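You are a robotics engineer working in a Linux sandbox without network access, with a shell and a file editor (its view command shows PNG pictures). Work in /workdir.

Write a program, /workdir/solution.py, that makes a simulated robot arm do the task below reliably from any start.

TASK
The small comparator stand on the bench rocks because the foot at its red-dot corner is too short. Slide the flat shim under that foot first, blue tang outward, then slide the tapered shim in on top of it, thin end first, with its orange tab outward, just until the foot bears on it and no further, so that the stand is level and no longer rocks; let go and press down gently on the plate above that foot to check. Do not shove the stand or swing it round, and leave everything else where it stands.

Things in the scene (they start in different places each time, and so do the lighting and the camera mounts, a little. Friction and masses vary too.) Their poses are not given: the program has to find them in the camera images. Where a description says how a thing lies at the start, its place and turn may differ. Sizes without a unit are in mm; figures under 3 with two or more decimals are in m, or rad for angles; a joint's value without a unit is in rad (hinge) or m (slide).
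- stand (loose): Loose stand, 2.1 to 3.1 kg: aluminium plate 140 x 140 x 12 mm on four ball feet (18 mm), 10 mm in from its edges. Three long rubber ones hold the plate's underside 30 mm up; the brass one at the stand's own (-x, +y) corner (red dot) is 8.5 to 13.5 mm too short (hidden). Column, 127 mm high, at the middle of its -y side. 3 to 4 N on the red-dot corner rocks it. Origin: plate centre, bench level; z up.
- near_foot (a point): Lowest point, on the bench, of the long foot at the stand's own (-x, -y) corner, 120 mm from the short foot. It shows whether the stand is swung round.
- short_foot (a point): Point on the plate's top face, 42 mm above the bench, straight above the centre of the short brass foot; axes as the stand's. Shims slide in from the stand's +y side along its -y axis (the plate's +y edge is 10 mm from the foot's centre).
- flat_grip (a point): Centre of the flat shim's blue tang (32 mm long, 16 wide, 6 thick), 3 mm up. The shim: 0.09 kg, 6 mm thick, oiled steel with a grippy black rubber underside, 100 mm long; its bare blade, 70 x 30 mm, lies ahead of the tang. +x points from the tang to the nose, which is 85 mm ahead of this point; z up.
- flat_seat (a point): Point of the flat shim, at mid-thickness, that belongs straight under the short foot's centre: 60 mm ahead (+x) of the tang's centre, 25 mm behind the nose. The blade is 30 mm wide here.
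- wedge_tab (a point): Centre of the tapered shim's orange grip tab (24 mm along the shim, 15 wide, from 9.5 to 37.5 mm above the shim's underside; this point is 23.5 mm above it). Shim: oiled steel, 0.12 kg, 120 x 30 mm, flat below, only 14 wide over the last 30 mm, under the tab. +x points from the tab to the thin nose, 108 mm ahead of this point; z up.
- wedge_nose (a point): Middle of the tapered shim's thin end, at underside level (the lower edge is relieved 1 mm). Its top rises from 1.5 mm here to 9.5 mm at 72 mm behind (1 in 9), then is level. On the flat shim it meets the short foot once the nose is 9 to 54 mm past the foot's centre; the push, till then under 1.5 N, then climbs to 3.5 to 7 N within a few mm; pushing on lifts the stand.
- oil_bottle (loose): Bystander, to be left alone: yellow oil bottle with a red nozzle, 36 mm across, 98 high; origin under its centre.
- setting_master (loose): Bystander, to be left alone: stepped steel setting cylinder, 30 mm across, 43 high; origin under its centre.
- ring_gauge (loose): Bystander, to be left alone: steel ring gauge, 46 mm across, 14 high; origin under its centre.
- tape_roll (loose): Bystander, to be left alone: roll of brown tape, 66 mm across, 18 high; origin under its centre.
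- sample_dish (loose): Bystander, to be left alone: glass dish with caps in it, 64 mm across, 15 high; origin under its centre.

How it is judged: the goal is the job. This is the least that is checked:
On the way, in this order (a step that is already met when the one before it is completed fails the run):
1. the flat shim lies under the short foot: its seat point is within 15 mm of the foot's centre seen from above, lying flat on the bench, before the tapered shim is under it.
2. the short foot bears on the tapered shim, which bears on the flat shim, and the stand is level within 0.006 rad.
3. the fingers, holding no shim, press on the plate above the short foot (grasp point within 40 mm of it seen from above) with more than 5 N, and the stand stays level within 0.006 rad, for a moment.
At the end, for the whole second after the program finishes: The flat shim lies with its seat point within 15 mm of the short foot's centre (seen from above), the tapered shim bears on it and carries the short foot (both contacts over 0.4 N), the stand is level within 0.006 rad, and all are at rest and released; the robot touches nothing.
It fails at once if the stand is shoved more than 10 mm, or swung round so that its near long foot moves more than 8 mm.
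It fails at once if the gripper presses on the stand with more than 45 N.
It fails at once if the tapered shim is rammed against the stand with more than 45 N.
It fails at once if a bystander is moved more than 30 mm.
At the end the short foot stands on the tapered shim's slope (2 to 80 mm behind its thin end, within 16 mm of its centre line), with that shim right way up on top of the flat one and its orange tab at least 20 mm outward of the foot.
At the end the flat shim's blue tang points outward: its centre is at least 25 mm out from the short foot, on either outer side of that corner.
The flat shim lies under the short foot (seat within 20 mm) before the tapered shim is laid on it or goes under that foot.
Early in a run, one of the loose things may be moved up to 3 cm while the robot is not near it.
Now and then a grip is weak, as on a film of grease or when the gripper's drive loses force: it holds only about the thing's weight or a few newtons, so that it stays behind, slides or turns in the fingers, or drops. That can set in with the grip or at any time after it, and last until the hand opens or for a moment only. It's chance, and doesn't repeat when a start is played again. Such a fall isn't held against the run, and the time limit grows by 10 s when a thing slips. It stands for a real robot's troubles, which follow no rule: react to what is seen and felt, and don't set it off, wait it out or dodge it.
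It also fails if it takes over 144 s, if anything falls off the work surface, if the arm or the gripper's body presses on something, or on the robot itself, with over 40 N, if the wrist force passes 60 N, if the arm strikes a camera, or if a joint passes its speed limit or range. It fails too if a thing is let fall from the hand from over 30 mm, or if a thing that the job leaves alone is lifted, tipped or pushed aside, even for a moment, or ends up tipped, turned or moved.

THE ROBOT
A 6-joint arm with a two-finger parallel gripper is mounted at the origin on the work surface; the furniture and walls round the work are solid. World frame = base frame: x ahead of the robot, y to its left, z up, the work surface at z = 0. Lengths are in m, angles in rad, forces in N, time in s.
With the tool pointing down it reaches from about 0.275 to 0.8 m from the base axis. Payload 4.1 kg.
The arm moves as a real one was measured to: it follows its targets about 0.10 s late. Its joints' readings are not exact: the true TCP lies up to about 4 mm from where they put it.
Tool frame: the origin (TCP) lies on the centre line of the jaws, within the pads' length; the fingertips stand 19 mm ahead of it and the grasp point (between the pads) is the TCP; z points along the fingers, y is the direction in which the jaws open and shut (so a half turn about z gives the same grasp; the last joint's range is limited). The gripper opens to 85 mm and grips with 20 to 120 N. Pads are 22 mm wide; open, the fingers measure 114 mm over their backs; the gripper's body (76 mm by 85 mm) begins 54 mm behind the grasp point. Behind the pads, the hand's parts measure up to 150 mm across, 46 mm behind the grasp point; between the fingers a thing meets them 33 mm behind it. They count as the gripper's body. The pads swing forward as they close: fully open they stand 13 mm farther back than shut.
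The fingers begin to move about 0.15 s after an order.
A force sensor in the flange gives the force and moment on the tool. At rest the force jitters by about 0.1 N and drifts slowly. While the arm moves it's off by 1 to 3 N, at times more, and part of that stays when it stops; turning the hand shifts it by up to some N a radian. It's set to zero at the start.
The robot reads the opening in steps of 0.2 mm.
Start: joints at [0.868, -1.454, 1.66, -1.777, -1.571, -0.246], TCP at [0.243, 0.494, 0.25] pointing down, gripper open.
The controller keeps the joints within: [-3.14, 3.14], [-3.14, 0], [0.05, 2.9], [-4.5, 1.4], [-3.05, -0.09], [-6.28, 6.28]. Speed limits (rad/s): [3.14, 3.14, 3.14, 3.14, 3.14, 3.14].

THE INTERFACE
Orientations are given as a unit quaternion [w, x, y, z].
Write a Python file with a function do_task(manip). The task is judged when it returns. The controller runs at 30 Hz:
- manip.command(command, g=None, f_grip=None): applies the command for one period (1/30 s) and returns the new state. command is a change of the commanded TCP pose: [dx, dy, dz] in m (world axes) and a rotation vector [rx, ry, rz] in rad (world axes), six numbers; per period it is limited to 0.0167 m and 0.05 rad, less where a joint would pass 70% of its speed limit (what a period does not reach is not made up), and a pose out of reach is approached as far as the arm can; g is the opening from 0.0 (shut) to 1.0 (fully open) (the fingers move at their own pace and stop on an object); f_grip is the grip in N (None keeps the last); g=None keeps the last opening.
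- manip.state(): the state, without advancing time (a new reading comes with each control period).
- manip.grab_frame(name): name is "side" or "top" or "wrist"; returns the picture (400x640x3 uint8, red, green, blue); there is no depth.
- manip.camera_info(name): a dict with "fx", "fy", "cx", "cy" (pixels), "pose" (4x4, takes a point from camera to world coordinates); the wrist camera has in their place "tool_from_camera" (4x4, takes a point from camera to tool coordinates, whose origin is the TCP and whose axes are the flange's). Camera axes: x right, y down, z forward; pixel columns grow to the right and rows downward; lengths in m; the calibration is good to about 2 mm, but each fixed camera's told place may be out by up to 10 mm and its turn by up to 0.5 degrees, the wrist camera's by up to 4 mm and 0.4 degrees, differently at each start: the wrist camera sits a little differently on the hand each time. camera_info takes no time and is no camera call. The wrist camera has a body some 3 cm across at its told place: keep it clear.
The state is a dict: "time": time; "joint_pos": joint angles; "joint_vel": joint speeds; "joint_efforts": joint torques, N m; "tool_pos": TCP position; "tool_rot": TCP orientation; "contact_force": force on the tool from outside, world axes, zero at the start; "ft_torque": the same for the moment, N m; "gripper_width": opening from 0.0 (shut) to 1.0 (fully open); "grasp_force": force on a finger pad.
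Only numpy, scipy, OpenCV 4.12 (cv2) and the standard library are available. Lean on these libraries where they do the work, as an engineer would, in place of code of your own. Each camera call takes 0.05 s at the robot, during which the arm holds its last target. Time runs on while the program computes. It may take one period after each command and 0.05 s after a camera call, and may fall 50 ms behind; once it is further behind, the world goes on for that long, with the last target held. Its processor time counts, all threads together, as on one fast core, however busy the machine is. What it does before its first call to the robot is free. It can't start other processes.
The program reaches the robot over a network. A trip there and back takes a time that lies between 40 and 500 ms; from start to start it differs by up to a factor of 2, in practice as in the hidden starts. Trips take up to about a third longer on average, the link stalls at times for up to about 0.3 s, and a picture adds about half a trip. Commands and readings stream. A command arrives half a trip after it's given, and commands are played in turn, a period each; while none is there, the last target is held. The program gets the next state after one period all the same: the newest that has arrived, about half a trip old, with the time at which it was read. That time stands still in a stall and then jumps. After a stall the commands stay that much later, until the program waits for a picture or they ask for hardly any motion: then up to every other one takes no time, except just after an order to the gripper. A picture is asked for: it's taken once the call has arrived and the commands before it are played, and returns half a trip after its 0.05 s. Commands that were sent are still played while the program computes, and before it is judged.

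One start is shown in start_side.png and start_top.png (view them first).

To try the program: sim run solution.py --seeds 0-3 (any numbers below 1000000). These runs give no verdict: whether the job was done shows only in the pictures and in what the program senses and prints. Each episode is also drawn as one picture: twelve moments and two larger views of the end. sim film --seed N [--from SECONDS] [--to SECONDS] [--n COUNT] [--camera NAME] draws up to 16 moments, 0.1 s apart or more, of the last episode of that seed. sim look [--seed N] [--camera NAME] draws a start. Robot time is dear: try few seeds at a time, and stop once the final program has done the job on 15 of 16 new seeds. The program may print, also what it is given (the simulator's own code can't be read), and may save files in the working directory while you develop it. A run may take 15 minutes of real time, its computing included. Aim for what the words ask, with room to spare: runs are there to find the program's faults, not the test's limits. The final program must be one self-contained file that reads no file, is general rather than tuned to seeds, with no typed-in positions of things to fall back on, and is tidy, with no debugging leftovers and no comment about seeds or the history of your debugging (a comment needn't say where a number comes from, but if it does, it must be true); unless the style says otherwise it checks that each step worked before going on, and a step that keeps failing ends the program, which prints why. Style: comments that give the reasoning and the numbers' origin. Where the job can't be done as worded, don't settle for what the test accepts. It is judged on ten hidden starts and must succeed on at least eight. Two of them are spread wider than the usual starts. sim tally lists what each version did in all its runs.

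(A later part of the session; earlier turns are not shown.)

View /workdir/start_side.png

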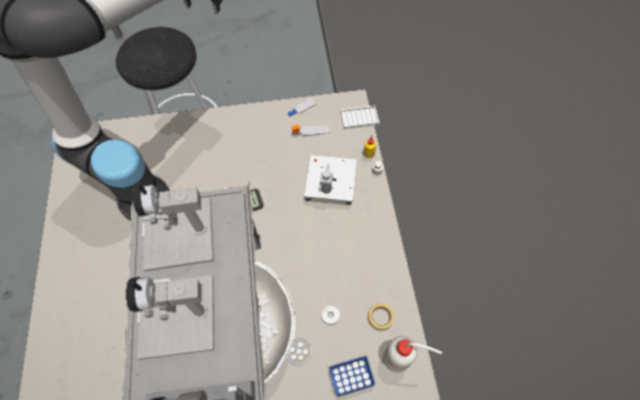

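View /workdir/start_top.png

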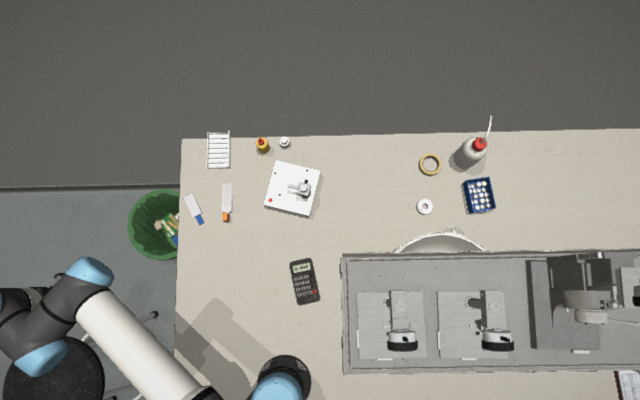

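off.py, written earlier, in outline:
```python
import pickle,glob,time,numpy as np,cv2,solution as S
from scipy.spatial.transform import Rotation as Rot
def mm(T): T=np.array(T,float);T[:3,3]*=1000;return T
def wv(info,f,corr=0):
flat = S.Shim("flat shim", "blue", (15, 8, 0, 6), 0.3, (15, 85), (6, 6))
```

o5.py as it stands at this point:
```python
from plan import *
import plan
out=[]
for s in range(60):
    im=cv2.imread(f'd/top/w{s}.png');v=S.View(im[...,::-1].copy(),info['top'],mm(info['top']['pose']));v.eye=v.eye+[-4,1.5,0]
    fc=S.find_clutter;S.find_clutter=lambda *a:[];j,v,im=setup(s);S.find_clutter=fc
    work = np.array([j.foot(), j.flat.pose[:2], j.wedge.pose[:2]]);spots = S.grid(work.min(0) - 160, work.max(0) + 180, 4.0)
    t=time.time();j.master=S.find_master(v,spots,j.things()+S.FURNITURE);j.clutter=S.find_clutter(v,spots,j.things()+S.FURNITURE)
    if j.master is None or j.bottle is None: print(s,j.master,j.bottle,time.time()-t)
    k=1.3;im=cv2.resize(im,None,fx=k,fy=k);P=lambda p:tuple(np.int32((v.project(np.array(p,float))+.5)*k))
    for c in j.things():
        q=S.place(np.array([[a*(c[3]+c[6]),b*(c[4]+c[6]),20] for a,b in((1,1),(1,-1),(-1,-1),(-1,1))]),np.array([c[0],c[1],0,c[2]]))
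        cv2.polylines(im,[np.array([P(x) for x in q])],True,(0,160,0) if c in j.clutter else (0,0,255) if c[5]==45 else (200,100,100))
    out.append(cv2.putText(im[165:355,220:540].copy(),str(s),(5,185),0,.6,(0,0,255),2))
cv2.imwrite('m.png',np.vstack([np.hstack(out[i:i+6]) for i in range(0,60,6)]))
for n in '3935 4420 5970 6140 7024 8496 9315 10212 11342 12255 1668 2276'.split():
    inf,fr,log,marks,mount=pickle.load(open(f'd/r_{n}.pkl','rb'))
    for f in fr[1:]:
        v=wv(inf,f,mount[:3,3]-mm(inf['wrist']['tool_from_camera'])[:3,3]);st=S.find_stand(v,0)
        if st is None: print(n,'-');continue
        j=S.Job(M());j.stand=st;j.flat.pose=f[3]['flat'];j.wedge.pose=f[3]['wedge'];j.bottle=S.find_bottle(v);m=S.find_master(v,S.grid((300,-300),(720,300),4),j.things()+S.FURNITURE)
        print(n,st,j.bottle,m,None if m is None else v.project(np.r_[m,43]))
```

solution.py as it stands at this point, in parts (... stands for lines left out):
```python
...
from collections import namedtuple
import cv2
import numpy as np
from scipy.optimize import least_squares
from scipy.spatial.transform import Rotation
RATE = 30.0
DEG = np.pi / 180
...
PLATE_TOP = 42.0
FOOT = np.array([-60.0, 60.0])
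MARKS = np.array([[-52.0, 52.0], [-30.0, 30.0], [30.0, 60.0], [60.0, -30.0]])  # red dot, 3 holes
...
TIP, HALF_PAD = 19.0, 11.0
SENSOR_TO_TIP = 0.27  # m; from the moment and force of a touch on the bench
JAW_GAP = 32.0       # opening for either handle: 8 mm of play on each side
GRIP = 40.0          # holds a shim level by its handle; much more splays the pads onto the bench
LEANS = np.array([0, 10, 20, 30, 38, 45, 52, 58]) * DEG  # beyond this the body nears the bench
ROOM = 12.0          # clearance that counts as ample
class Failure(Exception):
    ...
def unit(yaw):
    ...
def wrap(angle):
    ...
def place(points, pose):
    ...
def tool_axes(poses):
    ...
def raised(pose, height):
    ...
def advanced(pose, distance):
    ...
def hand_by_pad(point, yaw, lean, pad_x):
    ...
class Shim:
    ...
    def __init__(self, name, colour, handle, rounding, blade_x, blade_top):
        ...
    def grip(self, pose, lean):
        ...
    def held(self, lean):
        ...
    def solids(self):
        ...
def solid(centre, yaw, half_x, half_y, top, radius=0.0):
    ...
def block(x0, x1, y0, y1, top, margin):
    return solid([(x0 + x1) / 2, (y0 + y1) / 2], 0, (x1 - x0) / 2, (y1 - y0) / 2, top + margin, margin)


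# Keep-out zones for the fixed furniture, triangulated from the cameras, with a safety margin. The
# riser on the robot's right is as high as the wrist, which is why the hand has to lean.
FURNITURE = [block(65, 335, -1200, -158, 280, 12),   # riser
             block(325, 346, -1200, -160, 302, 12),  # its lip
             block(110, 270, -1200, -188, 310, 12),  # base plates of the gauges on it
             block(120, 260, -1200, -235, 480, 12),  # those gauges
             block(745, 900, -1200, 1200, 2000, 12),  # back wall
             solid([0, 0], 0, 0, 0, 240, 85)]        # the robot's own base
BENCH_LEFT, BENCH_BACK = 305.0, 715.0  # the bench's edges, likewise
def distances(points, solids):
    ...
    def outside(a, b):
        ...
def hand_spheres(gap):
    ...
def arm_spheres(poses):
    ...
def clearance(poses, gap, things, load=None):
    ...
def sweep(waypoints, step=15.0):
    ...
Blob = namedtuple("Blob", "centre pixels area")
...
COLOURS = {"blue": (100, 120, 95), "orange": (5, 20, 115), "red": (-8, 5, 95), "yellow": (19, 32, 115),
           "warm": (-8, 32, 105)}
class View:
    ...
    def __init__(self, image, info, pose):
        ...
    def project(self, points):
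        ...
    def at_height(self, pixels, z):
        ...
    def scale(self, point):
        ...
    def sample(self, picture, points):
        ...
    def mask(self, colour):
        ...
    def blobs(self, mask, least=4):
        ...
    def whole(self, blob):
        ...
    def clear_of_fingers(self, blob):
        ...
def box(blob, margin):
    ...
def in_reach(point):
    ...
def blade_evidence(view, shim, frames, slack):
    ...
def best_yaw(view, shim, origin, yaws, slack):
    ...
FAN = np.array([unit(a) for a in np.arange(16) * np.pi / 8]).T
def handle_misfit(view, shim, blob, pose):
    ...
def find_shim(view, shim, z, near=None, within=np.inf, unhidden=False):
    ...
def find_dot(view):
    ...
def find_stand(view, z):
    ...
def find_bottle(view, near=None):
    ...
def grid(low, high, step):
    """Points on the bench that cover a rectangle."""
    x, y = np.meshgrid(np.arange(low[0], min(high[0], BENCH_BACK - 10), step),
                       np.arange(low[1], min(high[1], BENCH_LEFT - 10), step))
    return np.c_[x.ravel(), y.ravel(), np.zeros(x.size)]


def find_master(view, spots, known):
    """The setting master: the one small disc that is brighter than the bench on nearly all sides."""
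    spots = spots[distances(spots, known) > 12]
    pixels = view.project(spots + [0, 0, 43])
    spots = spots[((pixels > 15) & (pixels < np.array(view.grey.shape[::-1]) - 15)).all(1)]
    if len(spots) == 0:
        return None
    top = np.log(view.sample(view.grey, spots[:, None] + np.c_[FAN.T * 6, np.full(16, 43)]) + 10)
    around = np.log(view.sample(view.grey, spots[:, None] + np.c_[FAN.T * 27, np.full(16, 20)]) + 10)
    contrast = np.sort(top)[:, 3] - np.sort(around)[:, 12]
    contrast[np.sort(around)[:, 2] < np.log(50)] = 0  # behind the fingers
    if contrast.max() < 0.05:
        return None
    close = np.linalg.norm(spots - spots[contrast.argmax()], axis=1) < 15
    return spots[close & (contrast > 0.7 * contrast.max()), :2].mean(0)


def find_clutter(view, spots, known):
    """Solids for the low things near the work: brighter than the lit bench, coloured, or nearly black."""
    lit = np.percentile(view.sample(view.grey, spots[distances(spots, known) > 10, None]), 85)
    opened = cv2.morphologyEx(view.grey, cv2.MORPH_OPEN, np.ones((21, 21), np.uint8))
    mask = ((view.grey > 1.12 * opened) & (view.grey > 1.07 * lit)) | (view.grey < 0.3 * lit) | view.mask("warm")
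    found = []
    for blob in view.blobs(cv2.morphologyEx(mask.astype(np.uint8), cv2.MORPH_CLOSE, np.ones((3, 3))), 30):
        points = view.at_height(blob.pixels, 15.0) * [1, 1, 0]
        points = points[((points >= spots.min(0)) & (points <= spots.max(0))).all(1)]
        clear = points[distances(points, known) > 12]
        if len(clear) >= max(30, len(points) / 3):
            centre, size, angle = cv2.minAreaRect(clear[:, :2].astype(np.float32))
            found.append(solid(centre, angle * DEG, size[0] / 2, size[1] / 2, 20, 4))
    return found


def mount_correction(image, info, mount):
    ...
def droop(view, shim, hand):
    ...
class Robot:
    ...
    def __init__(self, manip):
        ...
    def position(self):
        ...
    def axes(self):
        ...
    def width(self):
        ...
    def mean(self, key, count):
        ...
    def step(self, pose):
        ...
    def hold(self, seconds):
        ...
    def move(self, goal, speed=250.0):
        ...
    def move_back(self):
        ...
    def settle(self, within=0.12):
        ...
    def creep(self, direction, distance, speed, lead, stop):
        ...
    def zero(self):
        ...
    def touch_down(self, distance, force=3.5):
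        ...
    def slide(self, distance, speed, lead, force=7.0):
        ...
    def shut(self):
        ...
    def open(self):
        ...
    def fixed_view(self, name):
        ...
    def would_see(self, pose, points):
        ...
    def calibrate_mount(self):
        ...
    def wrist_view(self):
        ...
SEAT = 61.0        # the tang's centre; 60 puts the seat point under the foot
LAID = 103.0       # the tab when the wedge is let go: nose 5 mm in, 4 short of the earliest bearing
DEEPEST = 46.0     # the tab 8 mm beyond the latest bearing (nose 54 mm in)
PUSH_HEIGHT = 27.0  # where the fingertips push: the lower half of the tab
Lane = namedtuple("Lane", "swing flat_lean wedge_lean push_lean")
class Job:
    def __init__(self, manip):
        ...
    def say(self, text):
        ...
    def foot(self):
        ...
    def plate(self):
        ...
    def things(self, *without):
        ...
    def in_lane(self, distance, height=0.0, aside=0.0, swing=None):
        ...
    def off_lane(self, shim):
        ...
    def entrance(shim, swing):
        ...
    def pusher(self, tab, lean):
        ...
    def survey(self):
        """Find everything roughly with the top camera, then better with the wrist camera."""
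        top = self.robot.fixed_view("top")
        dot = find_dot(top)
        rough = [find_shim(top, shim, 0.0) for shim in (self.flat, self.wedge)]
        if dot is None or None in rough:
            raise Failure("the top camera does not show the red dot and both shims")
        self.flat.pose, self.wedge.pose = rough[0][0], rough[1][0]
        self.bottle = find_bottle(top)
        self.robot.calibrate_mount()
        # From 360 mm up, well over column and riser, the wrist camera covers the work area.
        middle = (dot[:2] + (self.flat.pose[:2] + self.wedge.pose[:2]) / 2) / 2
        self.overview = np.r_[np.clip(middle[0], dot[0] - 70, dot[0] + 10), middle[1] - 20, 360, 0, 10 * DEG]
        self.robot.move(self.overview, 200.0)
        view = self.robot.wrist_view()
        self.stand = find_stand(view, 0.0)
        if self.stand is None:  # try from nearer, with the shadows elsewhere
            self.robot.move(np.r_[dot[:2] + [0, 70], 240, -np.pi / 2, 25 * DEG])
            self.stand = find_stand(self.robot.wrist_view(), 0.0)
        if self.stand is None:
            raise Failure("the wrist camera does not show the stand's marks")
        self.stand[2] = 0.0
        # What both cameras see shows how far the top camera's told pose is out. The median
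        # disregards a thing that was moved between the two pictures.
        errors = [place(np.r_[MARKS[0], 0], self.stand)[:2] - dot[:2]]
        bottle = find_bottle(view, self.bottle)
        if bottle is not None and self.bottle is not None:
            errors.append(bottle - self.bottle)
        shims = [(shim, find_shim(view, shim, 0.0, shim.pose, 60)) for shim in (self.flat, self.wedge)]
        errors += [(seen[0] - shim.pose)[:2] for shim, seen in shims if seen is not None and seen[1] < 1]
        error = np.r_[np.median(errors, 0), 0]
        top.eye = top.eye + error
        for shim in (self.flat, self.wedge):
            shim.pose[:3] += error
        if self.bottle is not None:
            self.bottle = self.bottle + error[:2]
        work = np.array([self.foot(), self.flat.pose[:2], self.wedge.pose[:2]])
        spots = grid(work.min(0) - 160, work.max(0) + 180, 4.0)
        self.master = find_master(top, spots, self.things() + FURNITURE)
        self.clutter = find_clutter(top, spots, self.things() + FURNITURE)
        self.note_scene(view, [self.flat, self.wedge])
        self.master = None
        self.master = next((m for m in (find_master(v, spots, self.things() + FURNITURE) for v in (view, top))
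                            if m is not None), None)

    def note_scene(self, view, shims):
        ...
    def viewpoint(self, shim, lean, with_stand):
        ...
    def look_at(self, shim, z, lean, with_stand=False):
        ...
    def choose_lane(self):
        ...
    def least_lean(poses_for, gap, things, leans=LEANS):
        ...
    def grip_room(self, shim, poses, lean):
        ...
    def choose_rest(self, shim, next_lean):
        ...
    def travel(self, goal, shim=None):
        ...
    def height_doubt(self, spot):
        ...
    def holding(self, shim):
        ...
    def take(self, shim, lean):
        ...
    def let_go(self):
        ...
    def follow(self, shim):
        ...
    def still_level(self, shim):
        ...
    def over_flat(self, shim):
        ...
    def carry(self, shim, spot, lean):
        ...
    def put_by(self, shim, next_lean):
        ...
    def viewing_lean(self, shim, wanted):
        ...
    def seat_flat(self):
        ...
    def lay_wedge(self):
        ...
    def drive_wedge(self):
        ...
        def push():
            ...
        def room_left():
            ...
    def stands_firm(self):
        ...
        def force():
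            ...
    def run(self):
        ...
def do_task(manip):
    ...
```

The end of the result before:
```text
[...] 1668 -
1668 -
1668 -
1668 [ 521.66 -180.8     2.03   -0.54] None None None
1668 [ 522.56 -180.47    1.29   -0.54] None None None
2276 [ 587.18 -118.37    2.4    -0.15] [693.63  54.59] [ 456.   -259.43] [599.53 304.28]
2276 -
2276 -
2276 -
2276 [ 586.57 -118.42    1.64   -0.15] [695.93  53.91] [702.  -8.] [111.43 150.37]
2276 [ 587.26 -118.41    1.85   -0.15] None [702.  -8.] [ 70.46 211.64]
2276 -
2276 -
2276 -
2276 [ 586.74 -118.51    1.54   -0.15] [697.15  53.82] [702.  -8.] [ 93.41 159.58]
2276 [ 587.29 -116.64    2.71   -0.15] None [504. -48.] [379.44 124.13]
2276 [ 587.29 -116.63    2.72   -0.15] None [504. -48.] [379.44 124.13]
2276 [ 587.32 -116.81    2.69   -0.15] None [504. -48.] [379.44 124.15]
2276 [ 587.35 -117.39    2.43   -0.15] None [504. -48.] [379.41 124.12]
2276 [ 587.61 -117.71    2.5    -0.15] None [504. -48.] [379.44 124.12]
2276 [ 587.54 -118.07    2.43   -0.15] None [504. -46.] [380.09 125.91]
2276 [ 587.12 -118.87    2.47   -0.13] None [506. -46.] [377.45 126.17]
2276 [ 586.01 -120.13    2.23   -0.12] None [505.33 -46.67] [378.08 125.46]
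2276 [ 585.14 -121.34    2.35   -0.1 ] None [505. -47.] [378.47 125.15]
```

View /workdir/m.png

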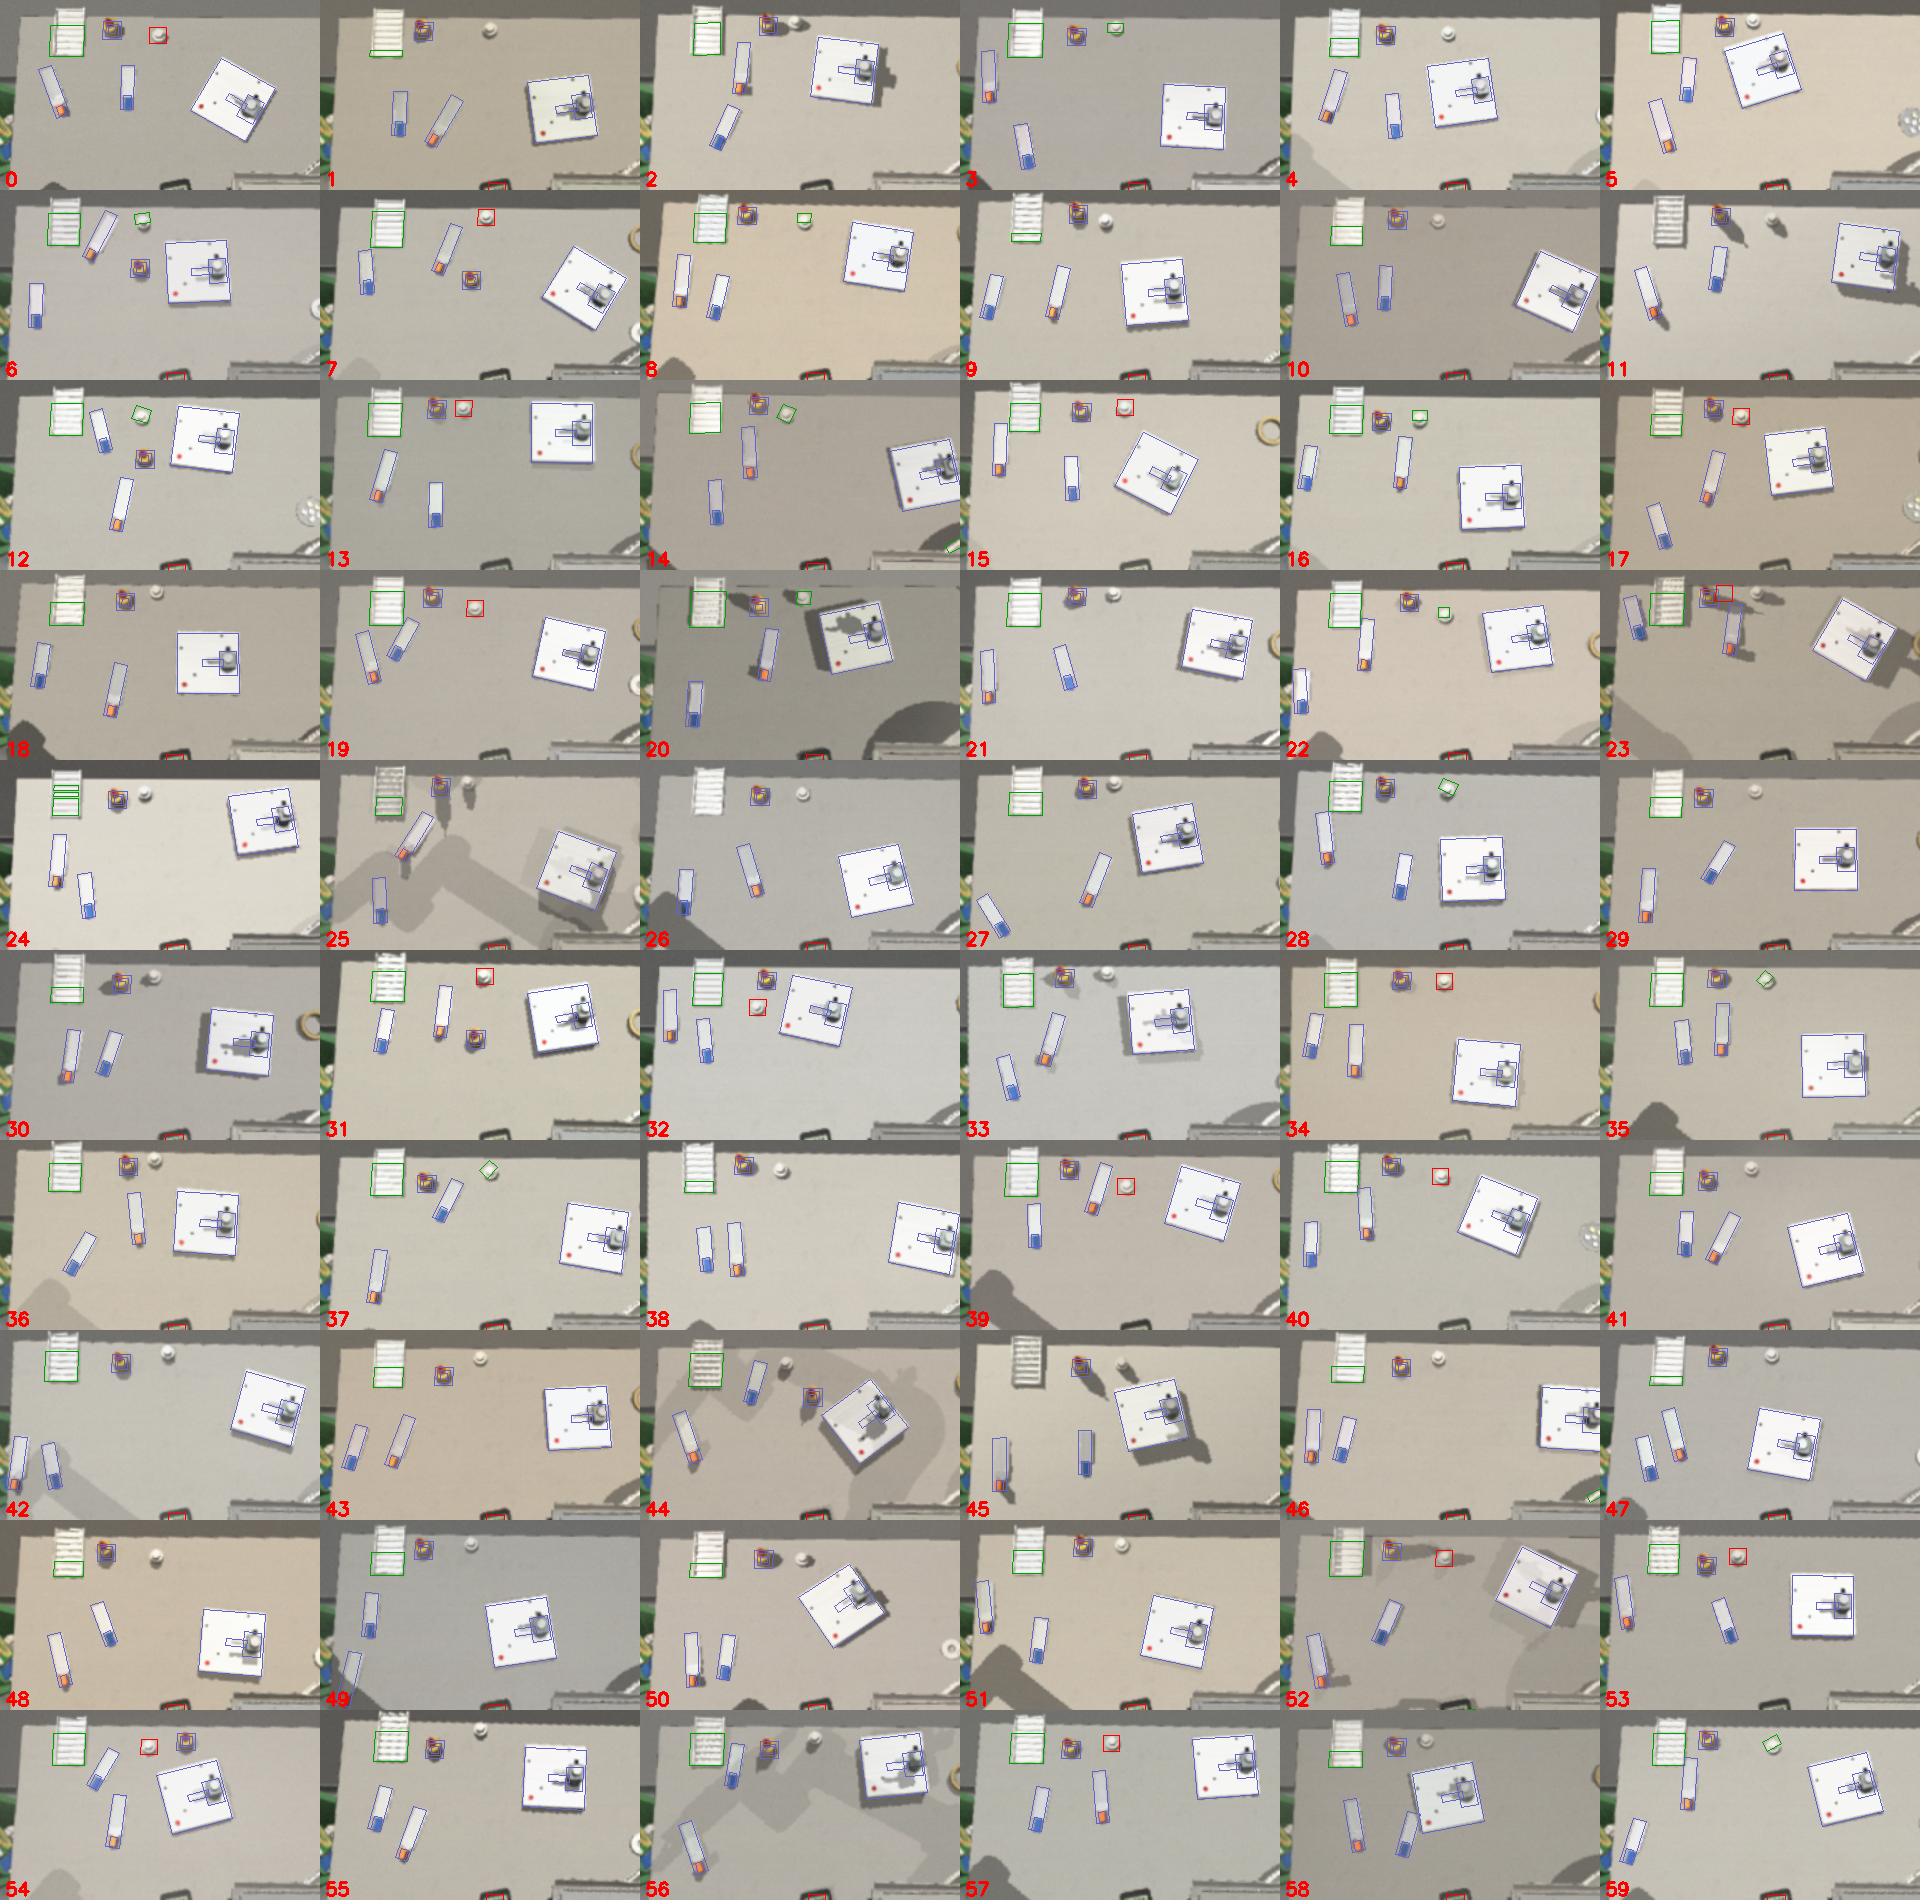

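```bash
cd /workdir; cat > o6.py <<'E'
from off import *
def V(n,i):
    inf,fr,log,marks,mount=pickle.load(open(f'd/r_{n}.pkl','rb'));return wv(inf,fr[i],mount[:3,3]-mm(inf['wrist']['tool_from_camera'])[:3,3])
def tri(*a):
    A=0;B=0
    for v,uv in a:
        d=v.at_height(np.array(uv,float),0)-v.eye;d/=np.linalg.norm(d);M=np.eye(3)-np.outer(d,d);A=A+M;B=B+M@v.eye
    return np.linalg.solve(A,B)
print(tri((V(2276,7),(301,103)),(V(2276,8),(289,101))),tri((V(2276,7),(301,103)),(V(2276,1),(228,152))))
for n,uv in((2276,[(173,152),(228,152),(170,50),(229,51)]),(3935,[(131,172),(188,172),(128,73),(187,73)])): print(V(n,1).at_height(np.array(uv,float),15))
E
python3 o6.py; python3 - <<'E'
s=open('/workdir/solution.py').read()
def rep(a,b):
    global s
    assert s.count(a)>=1,a
    s=s.replace(a,b)
rep('''             solid([0, 0], 0, 0, 0, 240, 85)]''','''             block(622, 735, 162, 226, 20, 3),       # rack
             solid([287, -56], 0.2, 62, 31, 20, 3),  # calculator
             solid([0, 0], 0, 0, 0, 240, 85)]''')
rep('''    contrast = np.sort(top)[:, 3] - np.sort(around)[:, 12]
    contrast[np.sort(around)[:, 2] < np.log(50)] = 0  # behind the fingers
''','''    top, around = np.sort(top), np.sort(around)
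    bench = np.median(around[around > np.log(60)])
    contrast = top[:, 3] - np.maximum(around[:, 12], bench - 0.05)
    contrast[around[:, 2] < np.log(45)] = 0  # at the black fingers
''')
rep(''' | (view.grey < 0.3 * lit) | view''',''' | view''')
rep("brighter than the lit bench, coloured, or nearly black.","steel and glass are brighter than the lit bench, tape is coloured.")
rep('"""Solids for the low things near the work: steel','"""Solids for the low bystanders: steel')
rep("spots = grid(work.min(0) - 160, work.max(0) + 180, 4.0)","spots = grid(work.min(0) - 160, work.max(0) + 250, 4.0)")
rep("min(high[0], BENCH_BACK - 10)","min(high[0], BENCH_BACK)")
open('/workdir/solution.py','w').write(s)
E
sed -i 's/+ 180/+ 250/' o5.py; python3 o5.py | head -14
```

View /workdir/m.png

```text
[628.12 166.06   6.44] [628.26 165.5   15.68]
[[628.59 229.95  15.  ]
 [628.6  165.62  15.  ]
 [743.9  228.99  15.  ]
 [742.81 161.75  15.  ]]
[[628.51 234.82  15.  ]
 [628.54 167.35  15.  ]
 [742.41 232.74  15.  ]
 [742.43 164.63  15.  ]]
11 None [695.17  79.44] 0.037827253341674805
45 None [668.93  78.05] 0.03156781196594238
3935 [ 596.13 -232.25    1.26   -0.47] [682.27  97.79] [666.4 -24.8] [352.65 137.63]
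4420 [ 498.64 -229.42    1.01   -0.37] None None None
5970 [610.86 -50.45   1.86  -0.24] [685.27  62.55] [620.  81.] [386.61 176.9 ]
6140 [ 540.51 -163.88    1.34    0.64] [599.55 -46.55] [680.  14.] [319.85  56.96]
6140 [ 543.11 -162.97    2.02    0.64] None [ 589.71 -245.14] [212.26  96.02]
7024 [553.56 -90.28   2.84   0.25] [678.37 -70.97] [670.67  14.67] [337.81  69.28]
8496 [ 588.67 -227.77    2.44   -0.55] [689.56 103.41] [701.14  -3.43] [330.24 107.73]
9315 [ 593.59 -138.66    1.4     0.21] [670.55  81.59] [686.67 -20.67] [363.87  72.48]
10212 [ 567.92 -265.59    1.64   -0.3 ] [669.6   63.23] [697. -43.] [391.3   67.78]
11342 [ 533.63 -298.44    2.03    0.18] None [670.  14.] [269.72  36.62]
12255 [ 623.78 -224.4     4.93    0.09] [666.7  58.7] [693.6 -44.8] [365.03 104.31]
1668 [ 523.98 -177.1    -1.09   -0.54] [689.51  99.73] [675.  -8.] [352.58  68.53]
```

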